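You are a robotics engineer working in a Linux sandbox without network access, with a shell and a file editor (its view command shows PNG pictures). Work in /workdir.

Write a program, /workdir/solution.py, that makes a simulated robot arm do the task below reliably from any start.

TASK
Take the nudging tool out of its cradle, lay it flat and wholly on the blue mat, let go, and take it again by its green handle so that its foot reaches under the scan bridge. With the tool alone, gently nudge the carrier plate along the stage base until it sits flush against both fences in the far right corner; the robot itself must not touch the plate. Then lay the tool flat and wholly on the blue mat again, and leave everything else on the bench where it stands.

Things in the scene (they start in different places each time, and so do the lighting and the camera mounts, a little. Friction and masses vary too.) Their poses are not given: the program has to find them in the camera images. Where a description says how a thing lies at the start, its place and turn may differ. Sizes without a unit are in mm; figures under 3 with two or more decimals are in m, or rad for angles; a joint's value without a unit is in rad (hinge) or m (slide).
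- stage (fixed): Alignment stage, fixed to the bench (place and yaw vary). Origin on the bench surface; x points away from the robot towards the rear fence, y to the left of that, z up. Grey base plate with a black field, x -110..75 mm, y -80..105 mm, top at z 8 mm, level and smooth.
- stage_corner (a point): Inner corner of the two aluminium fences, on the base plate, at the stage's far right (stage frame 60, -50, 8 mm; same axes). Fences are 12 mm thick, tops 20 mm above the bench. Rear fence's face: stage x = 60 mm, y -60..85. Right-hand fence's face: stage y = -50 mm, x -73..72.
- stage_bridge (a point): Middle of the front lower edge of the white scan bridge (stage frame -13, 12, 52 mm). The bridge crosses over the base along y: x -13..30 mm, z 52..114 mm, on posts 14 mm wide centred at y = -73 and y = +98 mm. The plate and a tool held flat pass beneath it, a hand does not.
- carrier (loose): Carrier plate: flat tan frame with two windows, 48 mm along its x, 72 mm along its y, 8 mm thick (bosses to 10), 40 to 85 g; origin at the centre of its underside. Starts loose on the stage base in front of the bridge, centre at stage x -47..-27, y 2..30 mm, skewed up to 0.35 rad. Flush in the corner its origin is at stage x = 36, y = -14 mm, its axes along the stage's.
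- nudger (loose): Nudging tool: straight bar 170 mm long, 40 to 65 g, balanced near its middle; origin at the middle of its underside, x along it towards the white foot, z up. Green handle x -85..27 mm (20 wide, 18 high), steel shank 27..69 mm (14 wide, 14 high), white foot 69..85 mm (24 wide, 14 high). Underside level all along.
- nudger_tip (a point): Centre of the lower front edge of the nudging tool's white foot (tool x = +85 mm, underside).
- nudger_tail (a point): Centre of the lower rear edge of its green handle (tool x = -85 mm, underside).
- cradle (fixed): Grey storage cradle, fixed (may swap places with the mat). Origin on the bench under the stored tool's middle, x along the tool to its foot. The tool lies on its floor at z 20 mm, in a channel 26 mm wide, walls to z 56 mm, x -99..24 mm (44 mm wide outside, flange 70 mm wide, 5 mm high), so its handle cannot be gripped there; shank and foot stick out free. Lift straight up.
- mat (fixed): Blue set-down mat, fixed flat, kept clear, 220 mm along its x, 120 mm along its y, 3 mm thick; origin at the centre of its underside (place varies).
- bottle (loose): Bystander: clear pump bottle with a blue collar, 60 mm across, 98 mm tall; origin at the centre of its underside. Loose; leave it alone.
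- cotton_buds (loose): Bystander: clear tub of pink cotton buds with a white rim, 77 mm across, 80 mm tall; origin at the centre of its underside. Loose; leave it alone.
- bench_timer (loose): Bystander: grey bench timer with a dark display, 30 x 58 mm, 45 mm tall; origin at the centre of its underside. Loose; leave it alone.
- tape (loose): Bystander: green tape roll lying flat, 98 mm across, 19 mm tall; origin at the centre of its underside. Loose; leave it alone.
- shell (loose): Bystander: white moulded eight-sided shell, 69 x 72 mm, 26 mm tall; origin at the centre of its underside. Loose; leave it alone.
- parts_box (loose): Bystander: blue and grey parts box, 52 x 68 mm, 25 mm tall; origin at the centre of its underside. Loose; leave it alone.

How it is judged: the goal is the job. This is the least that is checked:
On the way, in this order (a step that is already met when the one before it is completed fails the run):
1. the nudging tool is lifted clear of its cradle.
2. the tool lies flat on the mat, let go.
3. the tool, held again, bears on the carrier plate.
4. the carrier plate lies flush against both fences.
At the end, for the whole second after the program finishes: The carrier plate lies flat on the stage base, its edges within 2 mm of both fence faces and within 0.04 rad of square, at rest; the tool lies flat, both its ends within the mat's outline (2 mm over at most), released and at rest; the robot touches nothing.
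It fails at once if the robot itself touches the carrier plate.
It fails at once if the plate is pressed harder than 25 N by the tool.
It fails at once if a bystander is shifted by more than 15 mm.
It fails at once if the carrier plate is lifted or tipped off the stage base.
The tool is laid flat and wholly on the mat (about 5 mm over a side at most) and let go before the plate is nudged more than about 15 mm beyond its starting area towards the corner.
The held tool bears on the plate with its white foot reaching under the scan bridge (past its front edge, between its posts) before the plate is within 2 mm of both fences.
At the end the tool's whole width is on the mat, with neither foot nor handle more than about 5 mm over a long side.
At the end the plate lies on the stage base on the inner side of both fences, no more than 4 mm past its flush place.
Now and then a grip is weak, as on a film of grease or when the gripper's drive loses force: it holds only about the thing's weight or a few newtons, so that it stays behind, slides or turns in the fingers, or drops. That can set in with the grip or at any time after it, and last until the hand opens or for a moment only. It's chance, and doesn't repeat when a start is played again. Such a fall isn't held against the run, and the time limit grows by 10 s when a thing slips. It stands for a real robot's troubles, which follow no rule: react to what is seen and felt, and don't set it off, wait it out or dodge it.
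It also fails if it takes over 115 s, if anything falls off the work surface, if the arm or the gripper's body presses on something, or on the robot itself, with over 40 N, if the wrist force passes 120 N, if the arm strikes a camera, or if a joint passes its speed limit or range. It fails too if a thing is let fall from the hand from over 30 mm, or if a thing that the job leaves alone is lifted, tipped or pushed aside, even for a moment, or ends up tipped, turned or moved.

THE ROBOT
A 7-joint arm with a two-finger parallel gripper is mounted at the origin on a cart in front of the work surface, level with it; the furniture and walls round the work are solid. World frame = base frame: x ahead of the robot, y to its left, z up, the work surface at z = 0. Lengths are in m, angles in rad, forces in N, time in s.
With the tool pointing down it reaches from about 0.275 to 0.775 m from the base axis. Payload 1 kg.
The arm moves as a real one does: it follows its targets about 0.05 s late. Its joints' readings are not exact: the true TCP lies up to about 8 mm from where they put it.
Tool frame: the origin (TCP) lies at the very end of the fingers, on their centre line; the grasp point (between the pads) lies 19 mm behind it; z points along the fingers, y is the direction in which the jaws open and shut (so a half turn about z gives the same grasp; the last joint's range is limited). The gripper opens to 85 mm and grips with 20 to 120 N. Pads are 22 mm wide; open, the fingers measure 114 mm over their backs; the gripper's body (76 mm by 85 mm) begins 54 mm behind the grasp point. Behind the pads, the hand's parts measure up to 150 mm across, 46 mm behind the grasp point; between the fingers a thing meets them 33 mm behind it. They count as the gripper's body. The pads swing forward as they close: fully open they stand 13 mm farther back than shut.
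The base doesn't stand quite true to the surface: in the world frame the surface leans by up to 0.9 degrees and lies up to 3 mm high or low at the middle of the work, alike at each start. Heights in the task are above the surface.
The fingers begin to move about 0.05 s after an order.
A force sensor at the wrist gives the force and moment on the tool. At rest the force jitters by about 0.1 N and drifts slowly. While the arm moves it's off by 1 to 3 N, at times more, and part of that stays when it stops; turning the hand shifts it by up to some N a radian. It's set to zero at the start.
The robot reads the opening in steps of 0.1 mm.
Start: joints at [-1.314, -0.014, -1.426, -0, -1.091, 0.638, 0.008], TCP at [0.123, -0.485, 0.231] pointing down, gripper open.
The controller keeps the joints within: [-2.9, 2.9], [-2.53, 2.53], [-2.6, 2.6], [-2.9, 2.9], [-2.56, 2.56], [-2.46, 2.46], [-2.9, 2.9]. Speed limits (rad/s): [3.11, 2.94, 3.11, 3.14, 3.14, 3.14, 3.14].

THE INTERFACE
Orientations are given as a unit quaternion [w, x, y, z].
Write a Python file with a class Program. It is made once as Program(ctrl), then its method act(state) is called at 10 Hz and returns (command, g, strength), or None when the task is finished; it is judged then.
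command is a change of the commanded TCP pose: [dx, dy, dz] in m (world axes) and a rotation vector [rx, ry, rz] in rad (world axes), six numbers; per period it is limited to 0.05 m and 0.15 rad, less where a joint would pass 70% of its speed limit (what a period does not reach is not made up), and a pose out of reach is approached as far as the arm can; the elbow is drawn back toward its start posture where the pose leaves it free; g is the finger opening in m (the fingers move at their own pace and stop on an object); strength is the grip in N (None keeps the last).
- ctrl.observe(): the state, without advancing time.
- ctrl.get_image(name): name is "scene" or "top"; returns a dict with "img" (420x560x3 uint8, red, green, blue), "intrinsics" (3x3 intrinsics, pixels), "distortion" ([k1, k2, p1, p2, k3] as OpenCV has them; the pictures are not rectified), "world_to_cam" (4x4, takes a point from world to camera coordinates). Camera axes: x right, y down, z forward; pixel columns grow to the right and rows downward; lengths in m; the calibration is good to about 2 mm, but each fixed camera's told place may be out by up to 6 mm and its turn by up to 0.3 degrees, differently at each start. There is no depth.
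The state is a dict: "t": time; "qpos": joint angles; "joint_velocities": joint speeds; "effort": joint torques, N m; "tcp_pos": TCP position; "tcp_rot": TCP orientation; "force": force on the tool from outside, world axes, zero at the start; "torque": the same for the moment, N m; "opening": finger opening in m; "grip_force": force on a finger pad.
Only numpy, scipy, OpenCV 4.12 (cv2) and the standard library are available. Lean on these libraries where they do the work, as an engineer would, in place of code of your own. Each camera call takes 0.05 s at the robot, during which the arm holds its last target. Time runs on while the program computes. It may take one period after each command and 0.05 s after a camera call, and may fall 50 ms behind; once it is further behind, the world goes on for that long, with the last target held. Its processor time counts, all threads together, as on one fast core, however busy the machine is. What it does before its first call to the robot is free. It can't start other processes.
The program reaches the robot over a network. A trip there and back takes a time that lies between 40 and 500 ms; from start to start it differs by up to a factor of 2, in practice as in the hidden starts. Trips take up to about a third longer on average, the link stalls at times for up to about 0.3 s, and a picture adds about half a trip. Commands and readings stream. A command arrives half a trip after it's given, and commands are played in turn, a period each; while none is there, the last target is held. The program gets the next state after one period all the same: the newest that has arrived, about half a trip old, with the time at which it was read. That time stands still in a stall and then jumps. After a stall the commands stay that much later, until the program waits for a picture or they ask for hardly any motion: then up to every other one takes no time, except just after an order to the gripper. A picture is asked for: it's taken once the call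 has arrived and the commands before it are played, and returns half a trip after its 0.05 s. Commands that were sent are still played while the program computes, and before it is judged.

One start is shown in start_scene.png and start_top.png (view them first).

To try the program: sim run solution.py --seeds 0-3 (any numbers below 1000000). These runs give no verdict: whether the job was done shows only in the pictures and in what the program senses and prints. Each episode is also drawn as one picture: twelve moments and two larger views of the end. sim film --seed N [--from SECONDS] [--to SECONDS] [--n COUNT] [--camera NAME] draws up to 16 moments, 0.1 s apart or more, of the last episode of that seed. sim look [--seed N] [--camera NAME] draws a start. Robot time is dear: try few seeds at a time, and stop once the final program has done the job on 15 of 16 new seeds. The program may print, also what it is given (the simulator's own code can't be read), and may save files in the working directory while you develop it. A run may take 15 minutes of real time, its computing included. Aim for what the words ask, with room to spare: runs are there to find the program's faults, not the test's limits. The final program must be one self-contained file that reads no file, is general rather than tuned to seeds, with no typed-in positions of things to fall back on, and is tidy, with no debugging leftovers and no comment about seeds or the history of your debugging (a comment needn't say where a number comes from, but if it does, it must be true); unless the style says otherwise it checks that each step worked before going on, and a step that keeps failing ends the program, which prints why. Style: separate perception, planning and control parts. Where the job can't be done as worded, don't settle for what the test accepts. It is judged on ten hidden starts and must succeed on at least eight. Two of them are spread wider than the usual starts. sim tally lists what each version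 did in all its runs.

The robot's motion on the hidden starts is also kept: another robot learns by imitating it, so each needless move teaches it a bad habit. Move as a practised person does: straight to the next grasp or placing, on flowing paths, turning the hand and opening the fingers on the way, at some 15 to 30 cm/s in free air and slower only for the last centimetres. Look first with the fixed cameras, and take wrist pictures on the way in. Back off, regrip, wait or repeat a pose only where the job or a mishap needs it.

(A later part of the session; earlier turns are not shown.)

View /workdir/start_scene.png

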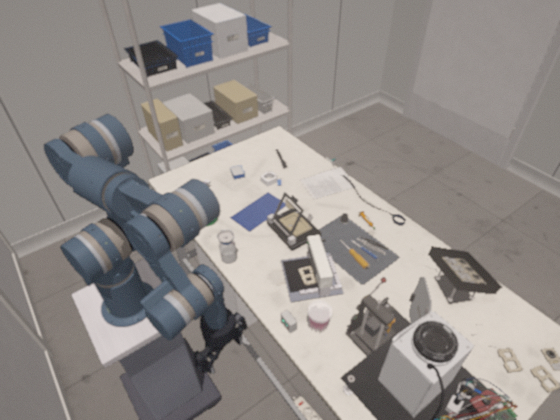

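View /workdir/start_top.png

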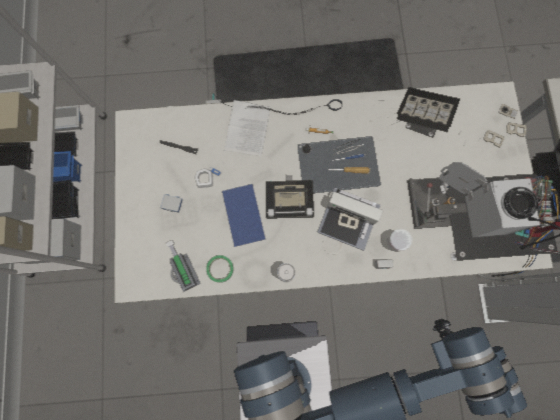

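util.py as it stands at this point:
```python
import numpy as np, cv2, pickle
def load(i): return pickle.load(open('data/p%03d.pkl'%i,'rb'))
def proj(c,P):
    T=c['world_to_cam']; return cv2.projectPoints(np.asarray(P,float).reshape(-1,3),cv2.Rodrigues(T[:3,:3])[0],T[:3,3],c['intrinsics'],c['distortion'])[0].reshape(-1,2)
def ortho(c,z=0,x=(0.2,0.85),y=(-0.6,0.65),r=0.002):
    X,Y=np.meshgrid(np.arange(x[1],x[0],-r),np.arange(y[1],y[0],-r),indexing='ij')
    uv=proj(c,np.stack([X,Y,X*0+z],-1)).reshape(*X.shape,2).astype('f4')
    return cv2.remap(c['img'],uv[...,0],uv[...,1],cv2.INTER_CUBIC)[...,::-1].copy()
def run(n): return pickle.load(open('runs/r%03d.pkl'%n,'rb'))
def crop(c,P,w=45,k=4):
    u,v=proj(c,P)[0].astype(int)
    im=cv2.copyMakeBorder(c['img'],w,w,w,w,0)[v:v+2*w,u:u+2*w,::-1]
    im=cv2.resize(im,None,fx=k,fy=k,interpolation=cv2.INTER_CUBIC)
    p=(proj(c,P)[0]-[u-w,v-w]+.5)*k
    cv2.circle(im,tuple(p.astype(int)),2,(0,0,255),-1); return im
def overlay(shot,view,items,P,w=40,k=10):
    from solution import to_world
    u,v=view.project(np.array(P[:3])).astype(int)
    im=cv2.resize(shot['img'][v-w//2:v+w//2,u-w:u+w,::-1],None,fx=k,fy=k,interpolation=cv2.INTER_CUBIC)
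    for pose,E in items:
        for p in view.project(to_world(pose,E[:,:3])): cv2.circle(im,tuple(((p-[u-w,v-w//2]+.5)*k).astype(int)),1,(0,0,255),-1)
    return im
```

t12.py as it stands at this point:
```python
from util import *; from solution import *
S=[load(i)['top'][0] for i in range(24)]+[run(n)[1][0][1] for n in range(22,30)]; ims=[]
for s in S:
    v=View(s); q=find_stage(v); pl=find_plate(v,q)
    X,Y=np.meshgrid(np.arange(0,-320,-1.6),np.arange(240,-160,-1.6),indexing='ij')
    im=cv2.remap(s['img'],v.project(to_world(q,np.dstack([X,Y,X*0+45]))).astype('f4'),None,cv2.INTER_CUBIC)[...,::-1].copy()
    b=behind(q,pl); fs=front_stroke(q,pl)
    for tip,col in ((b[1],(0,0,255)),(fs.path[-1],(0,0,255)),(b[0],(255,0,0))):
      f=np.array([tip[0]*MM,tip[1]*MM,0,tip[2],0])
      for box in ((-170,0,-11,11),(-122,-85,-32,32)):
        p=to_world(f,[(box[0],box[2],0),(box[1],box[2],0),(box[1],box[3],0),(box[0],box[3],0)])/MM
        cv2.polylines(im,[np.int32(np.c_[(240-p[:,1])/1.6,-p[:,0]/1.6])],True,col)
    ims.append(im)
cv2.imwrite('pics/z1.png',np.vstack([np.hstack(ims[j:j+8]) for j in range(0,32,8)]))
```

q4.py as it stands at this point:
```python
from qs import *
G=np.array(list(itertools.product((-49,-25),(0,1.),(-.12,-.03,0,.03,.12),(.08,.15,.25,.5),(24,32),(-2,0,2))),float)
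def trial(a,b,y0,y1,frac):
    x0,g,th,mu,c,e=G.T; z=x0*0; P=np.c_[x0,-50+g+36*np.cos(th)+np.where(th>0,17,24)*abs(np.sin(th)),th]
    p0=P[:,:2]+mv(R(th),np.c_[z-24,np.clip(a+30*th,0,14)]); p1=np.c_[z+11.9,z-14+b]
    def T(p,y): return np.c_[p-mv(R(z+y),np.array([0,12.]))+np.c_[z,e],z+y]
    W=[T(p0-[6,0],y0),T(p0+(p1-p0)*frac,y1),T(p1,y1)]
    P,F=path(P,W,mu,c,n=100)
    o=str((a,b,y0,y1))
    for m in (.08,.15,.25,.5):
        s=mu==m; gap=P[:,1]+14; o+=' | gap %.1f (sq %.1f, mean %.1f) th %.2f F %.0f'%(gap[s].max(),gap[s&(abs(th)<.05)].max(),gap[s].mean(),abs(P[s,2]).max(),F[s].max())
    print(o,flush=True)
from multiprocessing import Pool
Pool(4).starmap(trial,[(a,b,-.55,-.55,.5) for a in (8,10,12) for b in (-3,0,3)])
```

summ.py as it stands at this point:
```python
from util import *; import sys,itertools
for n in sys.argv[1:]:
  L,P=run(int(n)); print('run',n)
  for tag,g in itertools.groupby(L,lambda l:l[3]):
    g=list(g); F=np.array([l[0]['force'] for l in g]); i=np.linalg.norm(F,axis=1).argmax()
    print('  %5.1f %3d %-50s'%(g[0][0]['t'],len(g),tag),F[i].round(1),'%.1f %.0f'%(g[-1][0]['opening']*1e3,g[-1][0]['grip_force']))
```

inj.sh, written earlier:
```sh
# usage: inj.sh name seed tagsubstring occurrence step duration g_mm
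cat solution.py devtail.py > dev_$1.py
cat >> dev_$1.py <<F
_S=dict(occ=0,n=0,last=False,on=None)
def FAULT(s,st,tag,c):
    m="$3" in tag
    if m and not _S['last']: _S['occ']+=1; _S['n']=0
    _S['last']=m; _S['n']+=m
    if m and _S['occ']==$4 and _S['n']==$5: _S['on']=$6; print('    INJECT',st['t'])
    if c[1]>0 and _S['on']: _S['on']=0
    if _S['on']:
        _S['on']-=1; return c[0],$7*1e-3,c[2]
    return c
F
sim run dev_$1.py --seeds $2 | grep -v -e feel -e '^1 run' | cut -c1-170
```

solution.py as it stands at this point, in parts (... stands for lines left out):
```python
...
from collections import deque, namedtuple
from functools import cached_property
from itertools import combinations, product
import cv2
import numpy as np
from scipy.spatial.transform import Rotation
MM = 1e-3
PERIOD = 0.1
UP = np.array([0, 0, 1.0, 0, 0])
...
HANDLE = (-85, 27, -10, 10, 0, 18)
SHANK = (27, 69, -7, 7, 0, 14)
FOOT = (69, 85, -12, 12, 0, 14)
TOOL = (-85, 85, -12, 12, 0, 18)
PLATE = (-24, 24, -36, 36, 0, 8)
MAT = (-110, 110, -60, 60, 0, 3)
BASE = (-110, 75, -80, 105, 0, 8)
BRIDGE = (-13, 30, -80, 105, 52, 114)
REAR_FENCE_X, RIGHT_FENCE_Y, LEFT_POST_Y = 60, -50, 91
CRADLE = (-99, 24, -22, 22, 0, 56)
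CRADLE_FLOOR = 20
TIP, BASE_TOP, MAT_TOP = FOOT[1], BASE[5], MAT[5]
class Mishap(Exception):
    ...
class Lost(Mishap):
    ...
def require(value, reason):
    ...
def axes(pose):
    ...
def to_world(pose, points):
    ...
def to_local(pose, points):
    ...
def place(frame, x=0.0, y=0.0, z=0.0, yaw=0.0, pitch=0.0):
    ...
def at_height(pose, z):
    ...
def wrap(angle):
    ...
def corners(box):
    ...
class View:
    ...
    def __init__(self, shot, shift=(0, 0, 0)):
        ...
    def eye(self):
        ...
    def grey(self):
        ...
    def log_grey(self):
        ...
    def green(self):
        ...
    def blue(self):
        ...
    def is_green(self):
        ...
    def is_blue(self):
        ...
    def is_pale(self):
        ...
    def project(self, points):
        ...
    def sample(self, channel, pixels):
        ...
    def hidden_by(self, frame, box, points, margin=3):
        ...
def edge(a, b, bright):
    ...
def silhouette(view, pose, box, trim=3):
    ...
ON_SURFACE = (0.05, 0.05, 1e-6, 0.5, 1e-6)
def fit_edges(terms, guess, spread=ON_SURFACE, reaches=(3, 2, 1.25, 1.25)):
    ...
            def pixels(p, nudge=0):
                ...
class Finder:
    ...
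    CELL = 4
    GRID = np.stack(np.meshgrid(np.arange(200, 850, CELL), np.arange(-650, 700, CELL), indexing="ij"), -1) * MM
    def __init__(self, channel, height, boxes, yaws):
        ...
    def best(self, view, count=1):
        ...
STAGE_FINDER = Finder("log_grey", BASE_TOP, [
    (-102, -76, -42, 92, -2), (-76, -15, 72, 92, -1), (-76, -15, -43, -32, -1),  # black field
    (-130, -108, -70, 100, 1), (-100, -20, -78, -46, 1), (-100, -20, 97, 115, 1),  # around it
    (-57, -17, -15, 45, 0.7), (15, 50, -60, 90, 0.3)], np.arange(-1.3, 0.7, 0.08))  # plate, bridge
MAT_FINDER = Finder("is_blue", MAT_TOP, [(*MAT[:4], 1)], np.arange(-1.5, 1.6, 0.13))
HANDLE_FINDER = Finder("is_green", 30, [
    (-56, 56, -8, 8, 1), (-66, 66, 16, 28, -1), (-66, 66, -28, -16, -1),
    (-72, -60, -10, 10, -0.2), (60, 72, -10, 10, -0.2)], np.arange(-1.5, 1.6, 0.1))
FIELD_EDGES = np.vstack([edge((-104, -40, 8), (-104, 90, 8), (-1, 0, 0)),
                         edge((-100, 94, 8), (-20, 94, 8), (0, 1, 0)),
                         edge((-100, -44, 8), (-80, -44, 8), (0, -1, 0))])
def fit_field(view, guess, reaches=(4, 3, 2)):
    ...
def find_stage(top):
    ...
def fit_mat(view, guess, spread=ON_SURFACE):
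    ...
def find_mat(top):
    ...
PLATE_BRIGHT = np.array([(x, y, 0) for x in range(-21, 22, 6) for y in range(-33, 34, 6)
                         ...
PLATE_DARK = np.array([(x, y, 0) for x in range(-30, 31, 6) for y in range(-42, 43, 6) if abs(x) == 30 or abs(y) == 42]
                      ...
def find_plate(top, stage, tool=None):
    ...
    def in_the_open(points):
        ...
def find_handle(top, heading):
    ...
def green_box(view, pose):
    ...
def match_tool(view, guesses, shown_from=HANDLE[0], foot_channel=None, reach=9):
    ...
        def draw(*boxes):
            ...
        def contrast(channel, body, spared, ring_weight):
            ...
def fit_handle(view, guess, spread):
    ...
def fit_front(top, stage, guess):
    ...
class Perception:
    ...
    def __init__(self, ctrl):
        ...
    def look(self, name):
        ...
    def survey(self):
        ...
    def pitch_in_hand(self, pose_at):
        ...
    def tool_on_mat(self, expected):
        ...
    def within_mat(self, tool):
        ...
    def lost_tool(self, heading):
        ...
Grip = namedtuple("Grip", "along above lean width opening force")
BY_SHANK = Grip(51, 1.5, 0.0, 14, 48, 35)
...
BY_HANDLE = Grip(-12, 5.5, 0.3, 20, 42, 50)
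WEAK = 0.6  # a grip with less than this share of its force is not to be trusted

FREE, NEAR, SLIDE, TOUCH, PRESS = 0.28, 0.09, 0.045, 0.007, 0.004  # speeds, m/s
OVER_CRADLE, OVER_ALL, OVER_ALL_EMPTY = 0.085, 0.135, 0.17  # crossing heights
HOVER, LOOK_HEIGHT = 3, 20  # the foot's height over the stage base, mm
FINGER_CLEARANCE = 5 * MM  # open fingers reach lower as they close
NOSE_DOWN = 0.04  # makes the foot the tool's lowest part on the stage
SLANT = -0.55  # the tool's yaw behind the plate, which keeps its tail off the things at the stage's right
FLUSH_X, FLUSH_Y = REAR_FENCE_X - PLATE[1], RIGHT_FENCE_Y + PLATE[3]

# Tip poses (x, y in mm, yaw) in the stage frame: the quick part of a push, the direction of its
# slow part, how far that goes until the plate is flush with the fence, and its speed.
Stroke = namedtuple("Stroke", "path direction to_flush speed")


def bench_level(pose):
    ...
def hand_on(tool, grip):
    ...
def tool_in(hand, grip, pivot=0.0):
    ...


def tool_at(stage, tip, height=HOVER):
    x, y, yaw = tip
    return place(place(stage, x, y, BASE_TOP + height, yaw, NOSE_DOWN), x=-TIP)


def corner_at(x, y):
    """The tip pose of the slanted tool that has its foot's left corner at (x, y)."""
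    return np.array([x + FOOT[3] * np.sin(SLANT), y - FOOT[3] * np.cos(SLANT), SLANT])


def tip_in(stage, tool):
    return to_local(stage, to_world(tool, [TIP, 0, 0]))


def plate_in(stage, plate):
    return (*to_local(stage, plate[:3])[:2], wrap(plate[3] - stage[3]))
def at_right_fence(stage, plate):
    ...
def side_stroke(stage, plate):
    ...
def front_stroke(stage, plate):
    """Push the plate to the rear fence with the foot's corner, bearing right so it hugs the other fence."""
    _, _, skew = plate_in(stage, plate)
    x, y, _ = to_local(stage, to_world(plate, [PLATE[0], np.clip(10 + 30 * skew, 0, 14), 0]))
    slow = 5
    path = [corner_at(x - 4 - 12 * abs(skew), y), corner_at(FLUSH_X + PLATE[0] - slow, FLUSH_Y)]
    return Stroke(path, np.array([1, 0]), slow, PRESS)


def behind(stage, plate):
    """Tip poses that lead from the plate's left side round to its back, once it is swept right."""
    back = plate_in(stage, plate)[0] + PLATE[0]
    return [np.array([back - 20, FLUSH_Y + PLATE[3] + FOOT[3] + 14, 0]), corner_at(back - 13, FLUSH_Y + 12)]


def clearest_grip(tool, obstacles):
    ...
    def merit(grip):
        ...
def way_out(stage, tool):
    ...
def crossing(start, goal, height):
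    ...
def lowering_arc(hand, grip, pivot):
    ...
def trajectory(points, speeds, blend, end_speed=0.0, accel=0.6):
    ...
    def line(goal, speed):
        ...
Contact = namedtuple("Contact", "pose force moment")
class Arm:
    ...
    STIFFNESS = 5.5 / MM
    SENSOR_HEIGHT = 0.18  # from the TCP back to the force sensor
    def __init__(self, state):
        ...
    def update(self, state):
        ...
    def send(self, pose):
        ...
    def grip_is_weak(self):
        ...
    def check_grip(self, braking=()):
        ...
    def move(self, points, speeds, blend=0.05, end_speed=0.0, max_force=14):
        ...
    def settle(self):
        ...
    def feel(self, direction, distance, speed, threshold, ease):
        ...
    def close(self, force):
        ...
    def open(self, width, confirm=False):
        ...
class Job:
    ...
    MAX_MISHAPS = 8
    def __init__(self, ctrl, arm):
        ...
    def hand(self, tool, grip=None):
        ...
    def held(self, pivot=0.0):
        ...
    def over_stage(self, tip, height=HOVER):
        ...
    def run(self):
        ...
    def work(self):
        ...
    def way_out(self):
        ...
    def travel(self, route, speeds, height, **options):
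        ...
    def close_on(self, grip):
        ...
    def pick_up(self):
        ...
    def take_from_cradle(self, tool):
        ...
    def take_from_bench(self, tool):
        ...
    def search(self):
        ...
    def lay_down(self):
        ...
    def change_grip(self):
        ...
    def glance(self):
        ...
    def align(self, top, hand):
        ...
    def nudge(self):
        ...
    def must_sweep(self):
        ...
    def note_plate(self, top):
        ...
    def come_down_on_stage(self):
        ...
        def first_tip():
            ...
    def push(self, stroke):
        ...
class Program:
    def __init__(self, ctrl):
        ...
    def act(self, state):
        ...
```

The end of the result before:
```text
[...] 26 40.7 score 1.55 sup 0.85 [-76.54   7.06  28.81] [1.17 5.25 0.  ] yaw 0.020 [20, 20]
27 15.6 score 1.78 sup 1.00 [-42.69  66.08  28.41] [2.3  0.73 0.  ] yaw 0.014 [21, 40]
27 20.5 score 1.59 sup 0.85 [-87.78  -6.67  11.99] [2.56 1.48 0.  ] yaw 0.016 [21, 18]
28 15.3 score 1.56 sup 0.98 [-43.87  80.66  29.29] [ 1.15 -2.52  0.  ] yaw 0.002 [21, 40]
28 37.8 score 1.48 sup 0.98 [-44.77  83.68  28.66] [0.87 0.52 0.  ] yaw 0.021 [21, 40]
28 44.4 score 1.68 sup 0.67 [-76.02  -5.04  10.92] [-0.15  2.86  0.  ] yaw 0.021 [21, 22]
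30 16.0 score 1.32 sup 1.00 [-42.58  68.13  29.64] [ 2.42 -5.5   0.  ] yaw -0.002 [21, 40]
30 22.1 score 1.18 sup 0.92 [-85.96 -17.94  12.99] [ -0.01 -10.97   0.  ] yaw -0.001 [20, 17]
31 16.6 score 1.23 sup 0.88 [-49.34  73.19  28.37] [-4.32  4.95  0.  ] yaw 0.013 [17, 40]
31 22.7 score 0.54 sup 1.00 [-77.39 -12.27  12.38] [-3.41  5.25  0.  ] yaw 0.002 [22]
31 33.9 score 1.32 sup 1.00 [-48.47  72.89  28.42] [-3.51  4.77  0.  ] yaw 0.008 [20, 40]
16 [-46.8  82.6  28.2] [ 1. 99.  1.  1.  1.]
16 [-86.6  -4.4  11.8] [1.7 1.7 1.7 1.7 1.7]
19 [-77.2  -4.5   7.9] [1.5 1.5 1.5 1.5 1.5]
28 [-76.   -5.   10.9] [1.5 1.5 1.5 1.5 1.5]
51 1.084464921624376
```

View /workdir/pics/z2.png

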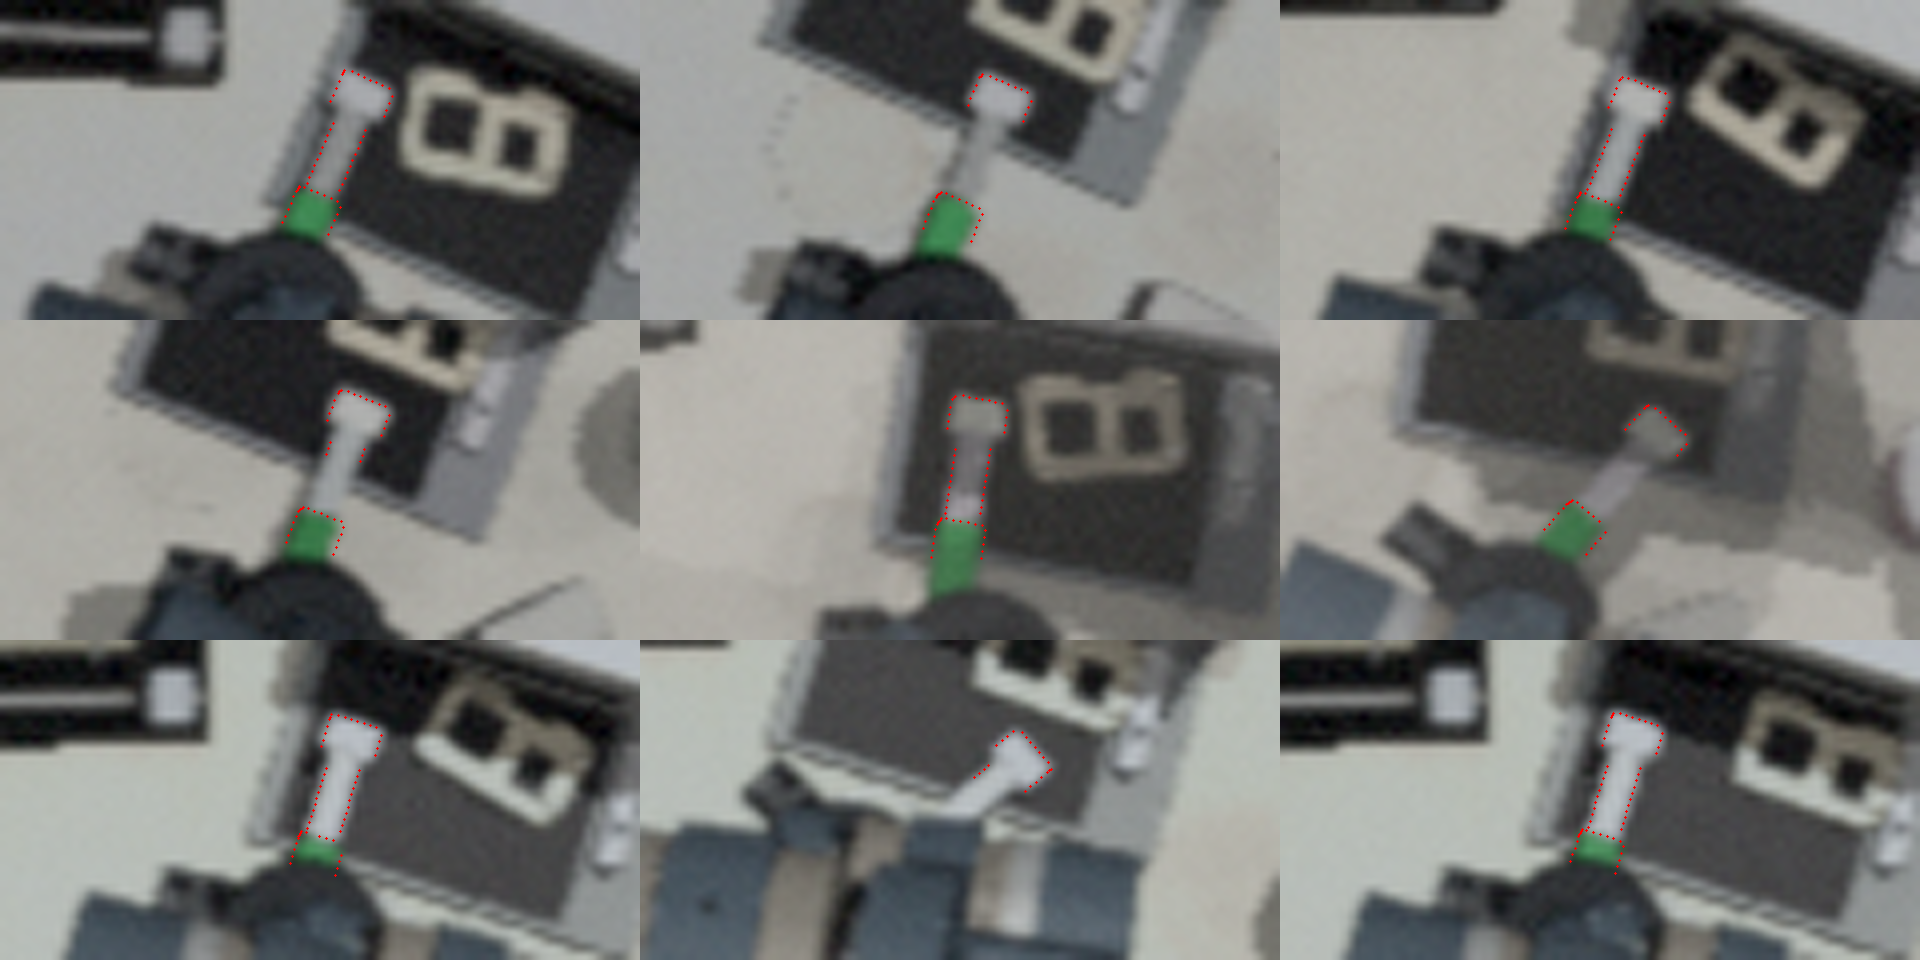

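```bash
cd /workdir && python3 - <<'E'
from util import *
ims=[]
for n in (30,31):
  L,P=run(n)
  for k,shot,st,tg in [p for p in P[2:-2] if p[0]=='top'][:2]:
    ims.append(cv2.resize(ortho(shot,0.01,(0.0,0.8),(-.6,.2),.002),None,fx=1.2,fy=1.2))
cv2.imwrite('pics/z2.png',np.hstack(ims))
E
```

View /workdir/pics/z2.png

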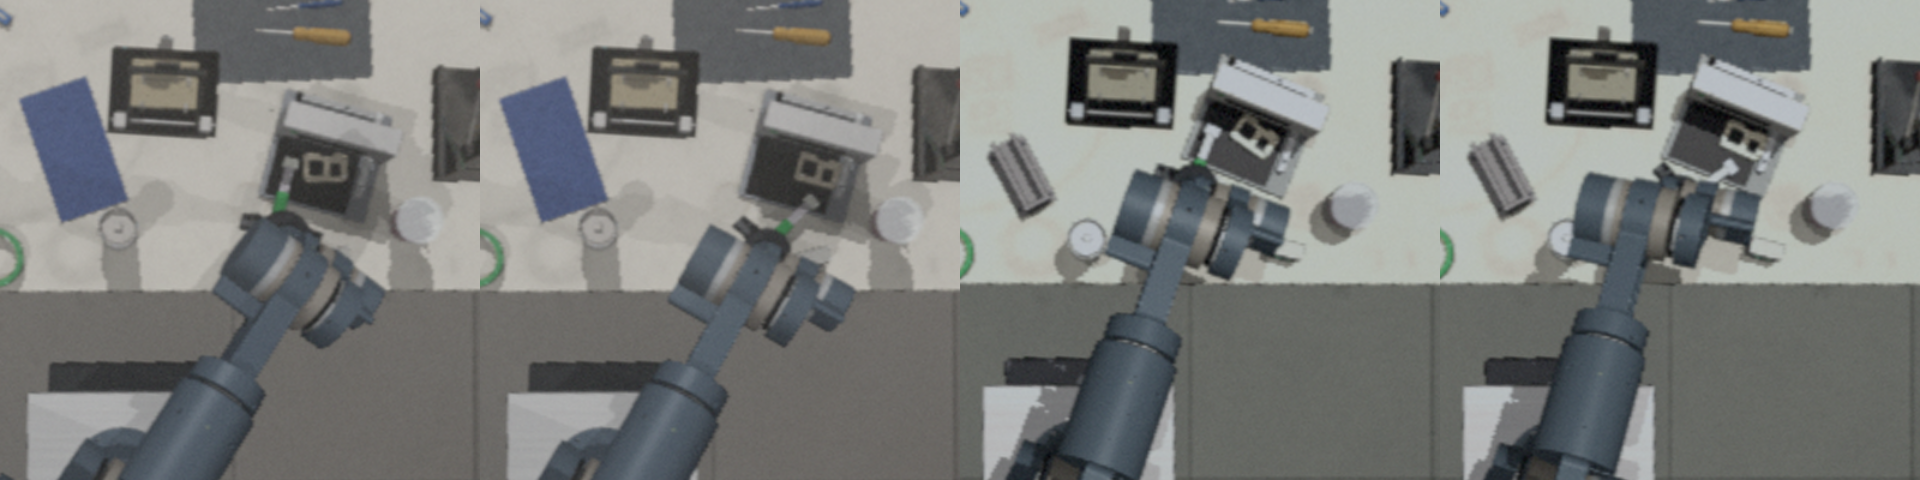

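```bash
cd /workdir && python3 - <<'E'
s=open('solution.py').read()
def rep(a,b):
    global s
    assert s.count(a)==1,a
    s=s.replace(a,b)
rep('''SLANT = -0.55  # the tool's yaw behind the plate, which keeps its tail off the things at the stage's right
''','')
rep(s[s.index('def corner_at('):s.index('def tip_in(')],'''def corner_at(stage, x, y):
    """The tip pose that has the foot's left corner leading, at (x, y).

    The tool slants so that its tail stays left of the line from the arm's base to the stage,
    away from the things on the right, but not so far that the wrist hides the foot from above.
    """
    slant = np.clip(np.arctan2(stage[1], stage[0]) - 0.26 - stage[3], -0.6, -0.2)
    return np.array([x + FOOT[3] * np.sin(slant), y - FOOT[3] * np.cos(slant), slant])


''')
rep("corner_at(x - 4 - 12 * abs(skew), y), corner_at(FLUSH_X","corner_at(stage, x - 4 - 12 * abs(skew), y), corner_at(stage, FLUSH_X")
rep("corner_at(back - 13,","corner_at(stage, back - 13,")
open('solution.py','w').write(s)
E
python3 t12.py; sed -i 's/Pool(4).starmap.*/Pool(4).starmap(trial,[(10,b,y,y,.5) for y in (-.2,-.35) for b in (-2,0,2)])/' q4.py; python3 q4.py
```

View /workdir/pics/z1.png

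```text
(10, -2, -0.35, -0.35) | gap 1.1 (sq 1.1, mean 0.3) th 0.00 F 3 | gap 1.0 (sq 1.0, mean 0.2) th 0.00 F 3 | gap 0.5 (sq 0.5, mean 0.1) th 0.00 F 3 | gap 0.0 (sq 0.0, mean -0.0) th 0.00 F 2
(10, 2, -0.2, -0.2) | gap 1.6 (sq 1.3, mean 0.5) th 0.00 F 2 | gap 0.8 (sq 0.3, mean 0.0) th 0.00 F 3 | gap 0.0 (sq 0.0, mean 0.0) th 0.00 F 1 | gap -0.0 (sq -0.0, mean -0.0) th 0.00 F 2
(10, -2, -0.2, -0.2) | gap 1.1 (sq 1.1, mean 0.3) th 0.00 F 3 | gap 1.0 (sq 1.0, mean 0.2) th 0.00 F 3 | gap 0.5 (sq 0.5, mean 0.1) th 0.00 F 3 | gap 0.0 (sq 0.0, mean -0.0) th 0.00 F 2
(10, 0, -0.2, -0.2) | gap 1.2 (sq 0.8, mean 0.3) th 0.00 F 2 | gap 0.3 (sq 0.3, mean 0.1) th 0.00 F 2 | gap 0.1 (sq 0.1, mean 0.0) th 0.00 F 2 | gap -0.0 (sq -0.0, mean -0.0) th 0.00 F 2
(10, 2, -0.35, -0.35) | gap 1.6 (sq 1.3, mean 0.5) th 0.00 F 2 | gap 0.8 (sq 0.3, mean 0.0) th 0.00 F 3 | gap 0.0 (sq 0.0, mean 0.0) th 0.00 F 1 | gap -0.0 (sq -0.0, mean -0.0) th 0.00 F 2
(10, 0, -0.35, -0.35) | gap 1.2 (sq 0.8, mean 0.3) th 0.00 F 2 | gap 0.3 (sq 0.3, mean 0.1) th 0.00 F 2 | gap 0.1 (sq 0.1, mean 0.0) th 0.00 F 2 | gap -0.0 (sq -0.0, mean -0.0) th 0.00 F 2
```

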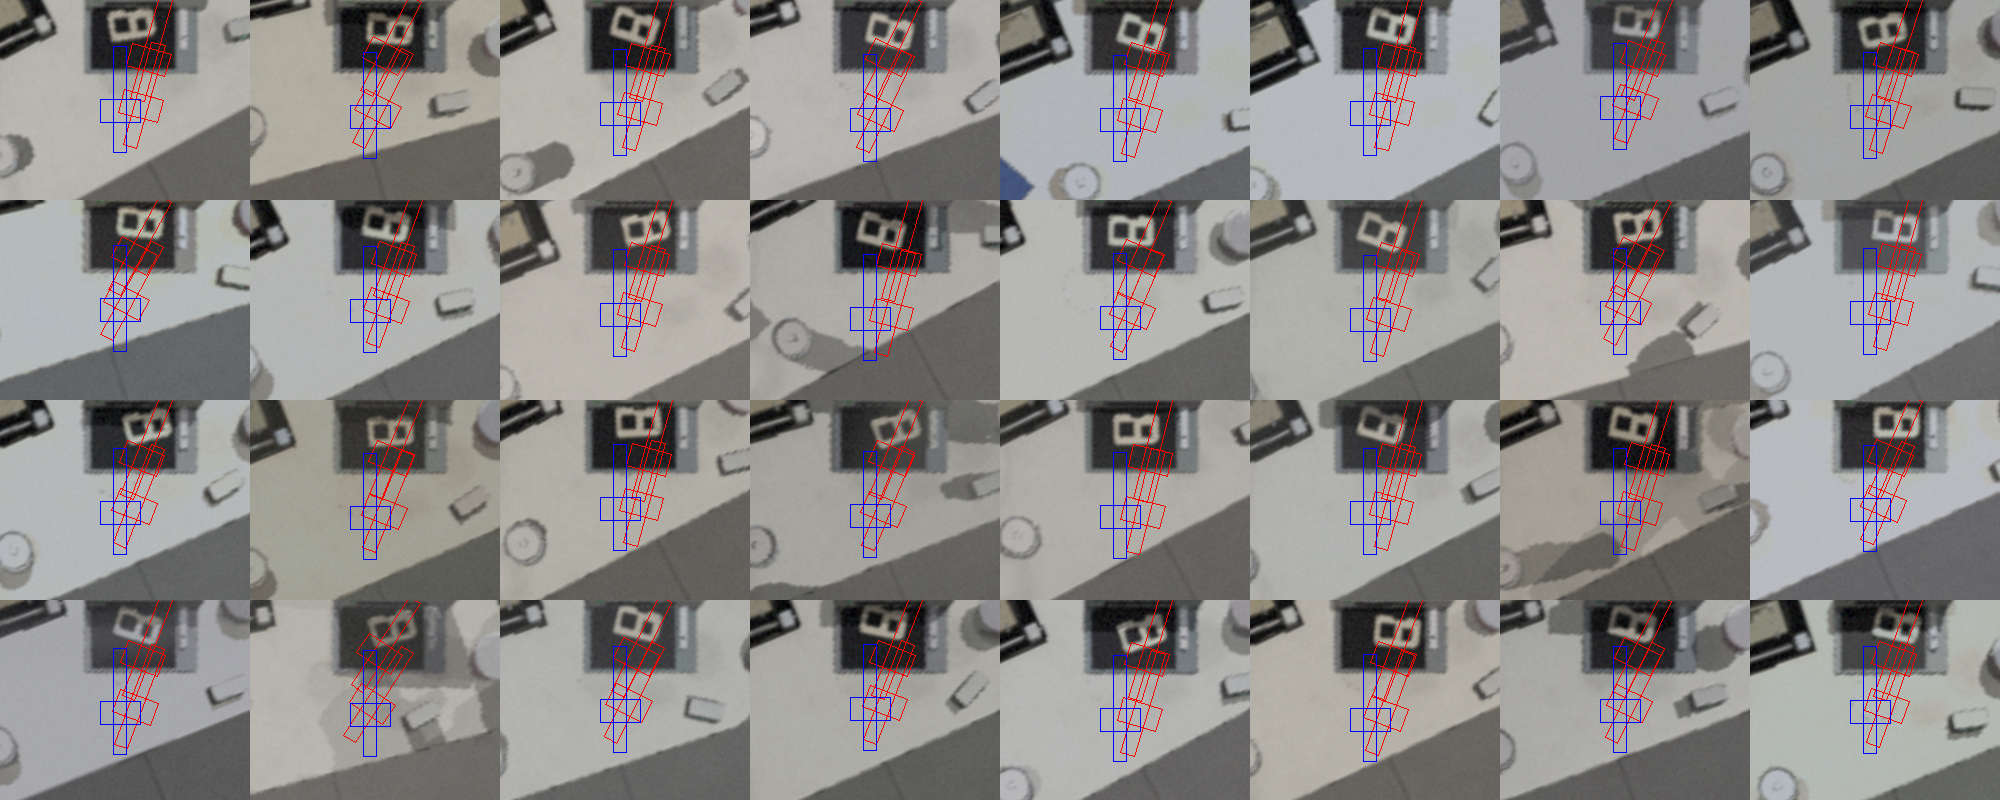

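```bash
cd /workdir && bash inj.sh a 31 lay_down/travel 1 6 99 13.02; python3 summ.py 32
```

```text
seed 31: ran (34.18 s, 0.33 s of it while the program computed)
  peaks (forces smoothed over 0.04 s; joint_speed as a share of its limit): {'wrist_N': 24.98, 'joint_speed': 0.29}
  printed:
        pitch_in_hand 0.064
        INJECT 7.5917
        lay_down (array([0.  , 0.  , 0.06]), 10.6)
        tool_on_mat (array([0., 0.]), -0.0)
        come_down_on_stage (array([ 3.2 , -5.21,  0.46]), array([-3.65,  1.56]), array([-31.01,   2.97,  -0.23]))
        push -0.6
        note_plate (array([-31.14, -12.84,  -0.  ]), array([ 4.37, -5.81,  0.45]))
        push 0.2
        lay_down (array([0.  , 0.  , 0.06]), 30.9)
        tool_on_mat (array([0., 0.]), 0.05)
    Done: the plate is flush against both fences and the tool lies on the mat.
        saved 32
seed 31 drawn, picture: /workdir/pics/film_58_31.png
run 32
    0.0  43 pick_up/take_from_cradle/travel/move               [-0.7  1.6 -1.7] 48.0 0
    5.2   8 pick_up/take_from_cradle/close_on/close            [-0.8 -0.1  3.1] 12.7 39
    6.0   7 pick_up/take_from_cradle/move                      [0.3 1.  3.8] 12.7 39
    6.7  19 g/lay_down/travel/move                             [-1.7  0.4 -1.5] 13.1 28
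    8.9  14 g/lay_down/g/feel                                  [-1.8 -1.3  7.6] 13.1 29
   10.4   2 g/lay_down/open                                    [-3.6 -2.8 16.9] 13.1 30
   10.6   9 change_grip/move                                   [-4.3 -3.1 19.3] 42.0 0
   11.5   7 change_grip/close_on/close                         [-0.4 -1.7  1.2] 18.5 52
   12.6  36 nudge/g/come_down_on_stage/travel/move             [-2.   0.2 -2.2] 18.5 52
   16.2   7 nudge/g/come_down_on_stage/move                    [-0.6  0.4 -1.5] 18.5 52
   17.3  12 nudge/g/come_down_on_stage/g/feel                  [-1.3  0.4  2. ] 18.5 52
   18.5   6 nudge/g/push/move                                  [-1.2  0.4  5. ] 18.5 53
   19.1  15 nudge/g/push/g/feel                                [-0.   2.9 -0.4] 18.5 52
   20.6  13 nudge/move                                         [ 0.5  6.4 -0.4] 18.5 52
   21.9  18 nudge/g/push/move                                  [-0.6  0.2 -1.4] 18.5 52
   24.1  17 nudge/g/push/g/feel                                [-3.   1.6  0.1] 18.5 52
   25.8  41 g/lay_down/travel/move                             [-5.3  2.7  0.7] 18.5 52
   29.9   9 g/lay_down/g/feel                                  [-4.2 -1.  10. ] 18.5 54
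   30.8   2 g/lay_down/open                                    [-7.3 -2.4 20.3] 18.5 55
   30.9   7 move                                               [-8.2 -2.6 23.7] 42.0 0
   31.7   1                                                    [-1.3  0.2 -0.4] 42.0 0
```

```bash
cd /workdir && bash inj.sh a 32 lay_down/travel 1 6 99 13.95; python3 summ.py 33
```

```text
seed 32: ran (42.48 s, 0.28 s of it while the program computed)
  peaks (forces smoothed over 0.04 s; joint_speed as a share of its limit): {'wrist_N': 22.93, 'joint_speed': 0.32}
  printed:
        pitch_in_hand 0.062
        INJECT 8.2333
    Mishap 1 at 8.8 s: the grip has gone weak.
        pitch_in_hand -1.083
        lay_down (array([0.  , 0.  , 4.62]), 14.6)
        tool_on_mat (array([-5.  ,  6.57]), 0.05)
        come_down_on_stage (array([ 1.18, -1.97, -0.45]), array([-2.15, -7.62]), array([-31.88,  28.53,   0.13]))
        push -3.2
        note_plate (array([-32.81, -14.35,   0.01]), array([ 2.71, -0.26, -0.43]))
        push -0.1
        lay_down (array([ 0.  ,  0.  , -0.86]), 38.9)
        tool_on_mat (array([2. , 7.3]), 0.05)
    Done: the plate is flush against both fences and the tool lies on the mat.
        saved 33
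seed 32 drawn, picture: /workdir/pics/film_59_32.png
run 33
    0.0  47 pick_up/take_from_cradle/travel/move               [1.  2.1 0. ] 48.0 0
    5.7   8 pick_up/take_from_cradle/close_on/close            [ 0.7 -5.7  2.9] 12.7 39
    6.5   7 pick_up/take_from_cradle/move                      [ 0.2 -0.6  4.4] 12.7 39
    7.2   9 g/lay_down/travel/move                             [-1.1  2.5  0.1] 12.7 39
    8.6   2 g/lay_down/travel/move/check_grip                  [ 1.3 -0.9 -1.2] 13.9 1
    8.8   6 g/lay_down/move                                    [-2.5  5.5 -0.7] 13.9 1
    9.4  36 g/lay_down/travel/move                             [ 1.4 -0.1 -2.4] 13.9 1
   13.5   9 g/lay_down/g/feel                                  [0.8 0.5 2.5] 13.9 1
   14.4   2 g/lay_down/open                                    [1.2 0.3 2.8] 13.9 2
   14.6  11 change_grip/move                                   [1.2 0.4 2.4] 42.0 0
   15.7  23 change_grip/g/feel                                 [-1.8 -0.4  6.1] 42.0 3
   18.4   9 change_grip/settle                                 [-9.1 -2.2 22.2] 42.0 0
   19.3   8 change_grip/close_on/close                         [ 0.1  0.3 -0.6] 18.5 52
   20.1  29 nudge/g/come_down_on_stage/travel/move             [ 0.7  0.  -4. ] 18.5 52
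   23.0   6 nudge/g/come_down_on_stage/move                    [ 0.6 -1.3  0.6] 18.5 52
   24.2  13 nudge/g/come_down_on_stage/g/feel                  [-0.2  0.5  2.2] 18.5 52
   25.5  11 nudge/g/push/move                                  [-1.   0.6  5.6] 18.5 52
   26.6  18 nudge/g/push/g/feel                                [ 1.3  4.  -0.2] 18.5 52
   28.4  15 nudge/move                                         [3.2 9.4 0.6] 18.5 52
   29.9  18 nudge/g/push/move                                  [-0.8  0.2 -0.6] 18.5 52
   32.3  19 nudge/g/push/g/feel                                [-2.1  1.5  0.1] 18.5 52
   34.2  36 g/lay_down/travel/move                             [-5.7  2.6  1. ] 18.5 52
   37.8   9 g/lay_down/g/feel                                  [-2.6 -0.8 11.9] 18.5 54
   38.7   2 g/lay_down/open                                    [-3.9 -1.  17.2] 18.5 54
   38.9   7 move                                               [-5.3 -1.5 21.8] 42.0 0
   39.6   1                                                    [-0.   0.9 -0.4] 42.0 0
```

```bash
cd /workdir && sim film --seed 32 --from 8 --to 20 --n 12 --camera scene
```

```text
picture: /workdir/pics/part_2_32.png
```

View /workdir/pics/part_2_32.png

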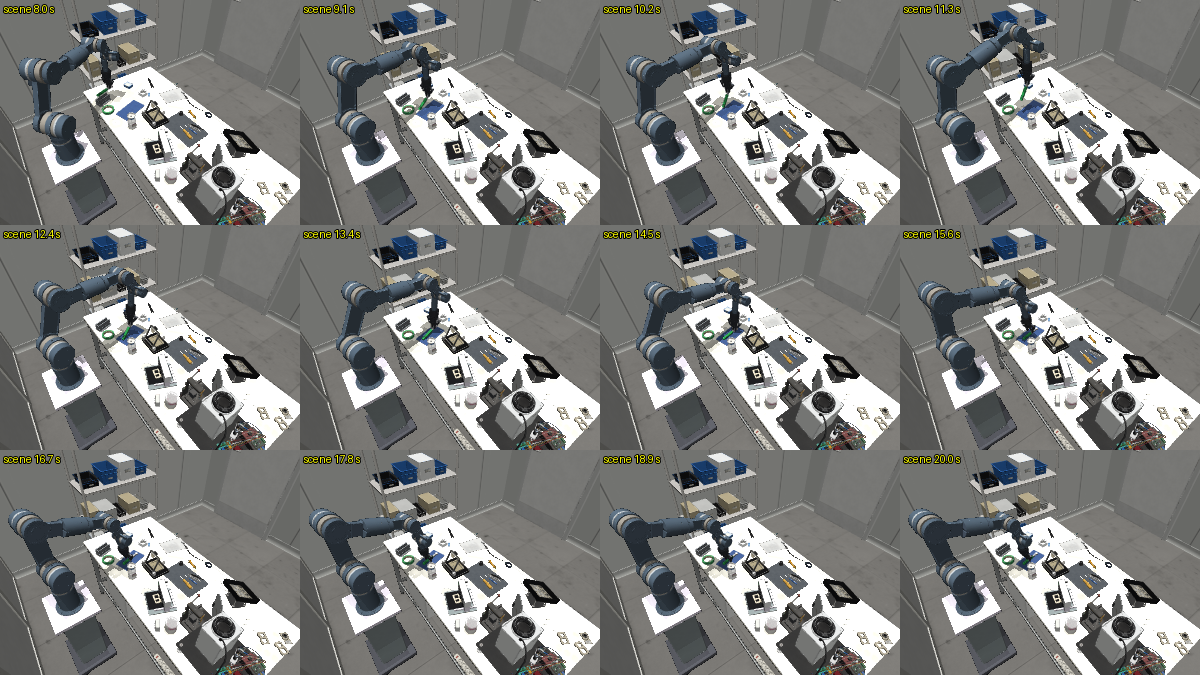

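```bash
cd /workdir && awk 'length>120{print FILENAME": "FNR}' solution.py; python3 - <<'E'
import ast,re
s=open('solution.py').read(); t=ast.parse(s)
names=[n.name for n in ast.walk(t) if isinstance(n,(ast.FunctionDef,ast.ClassDef))]+[n.id for n in ast.walk(t) if isinstance(n,ast.Name) and isinstance(n.ctx,ast.Store)]+[n.attr for n in ast.walk(t) if isinstance(n,ast.Attribute) and isinstance(n.ctx,ast.Store)]
print([n for n in set(names) if len(re.findall(r'\b'+n+r'\b',s))<2])
E
grep -n -i -e seed -e print solution.py; sim film --seed 32 --from 0 --to 42.4 --n 2 --camera top; python3 -c "
import cv2,glob,os
f=max(glob.glob('pics/part*'),key=os.path.getmtime); print(f,cv2.imread(f).shape, cv2.imread('pics/film_59_32.png').shape)"
```

View /workdir/pics/film_59_32.png

```text
['Program', 'act']
811:            print(f"Giving up: {reason}.")
816:                print("Done: the plate is flush against both fences and the tool lies on the mat.")
819:                print(f"Mishap {count} at {self.arm.state['t']:.1f} s: {reason}.")
823:        print("Giving up: too many mishaps.")
861:            print(f"No proper grip ({width:.1f} mm, {arm.state['grip_force']:.0f} N); gripping again.")
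893:            print("The tool isn't held firm and level; putting it back to grip it again.")
1003:                print("The plate didn't stop at its flush place; looking again.")
picture: /workdir/pics/part_3_32.png
pics/part_3_32.png (450, 1200, 3) (1125, 1200, 3)
```

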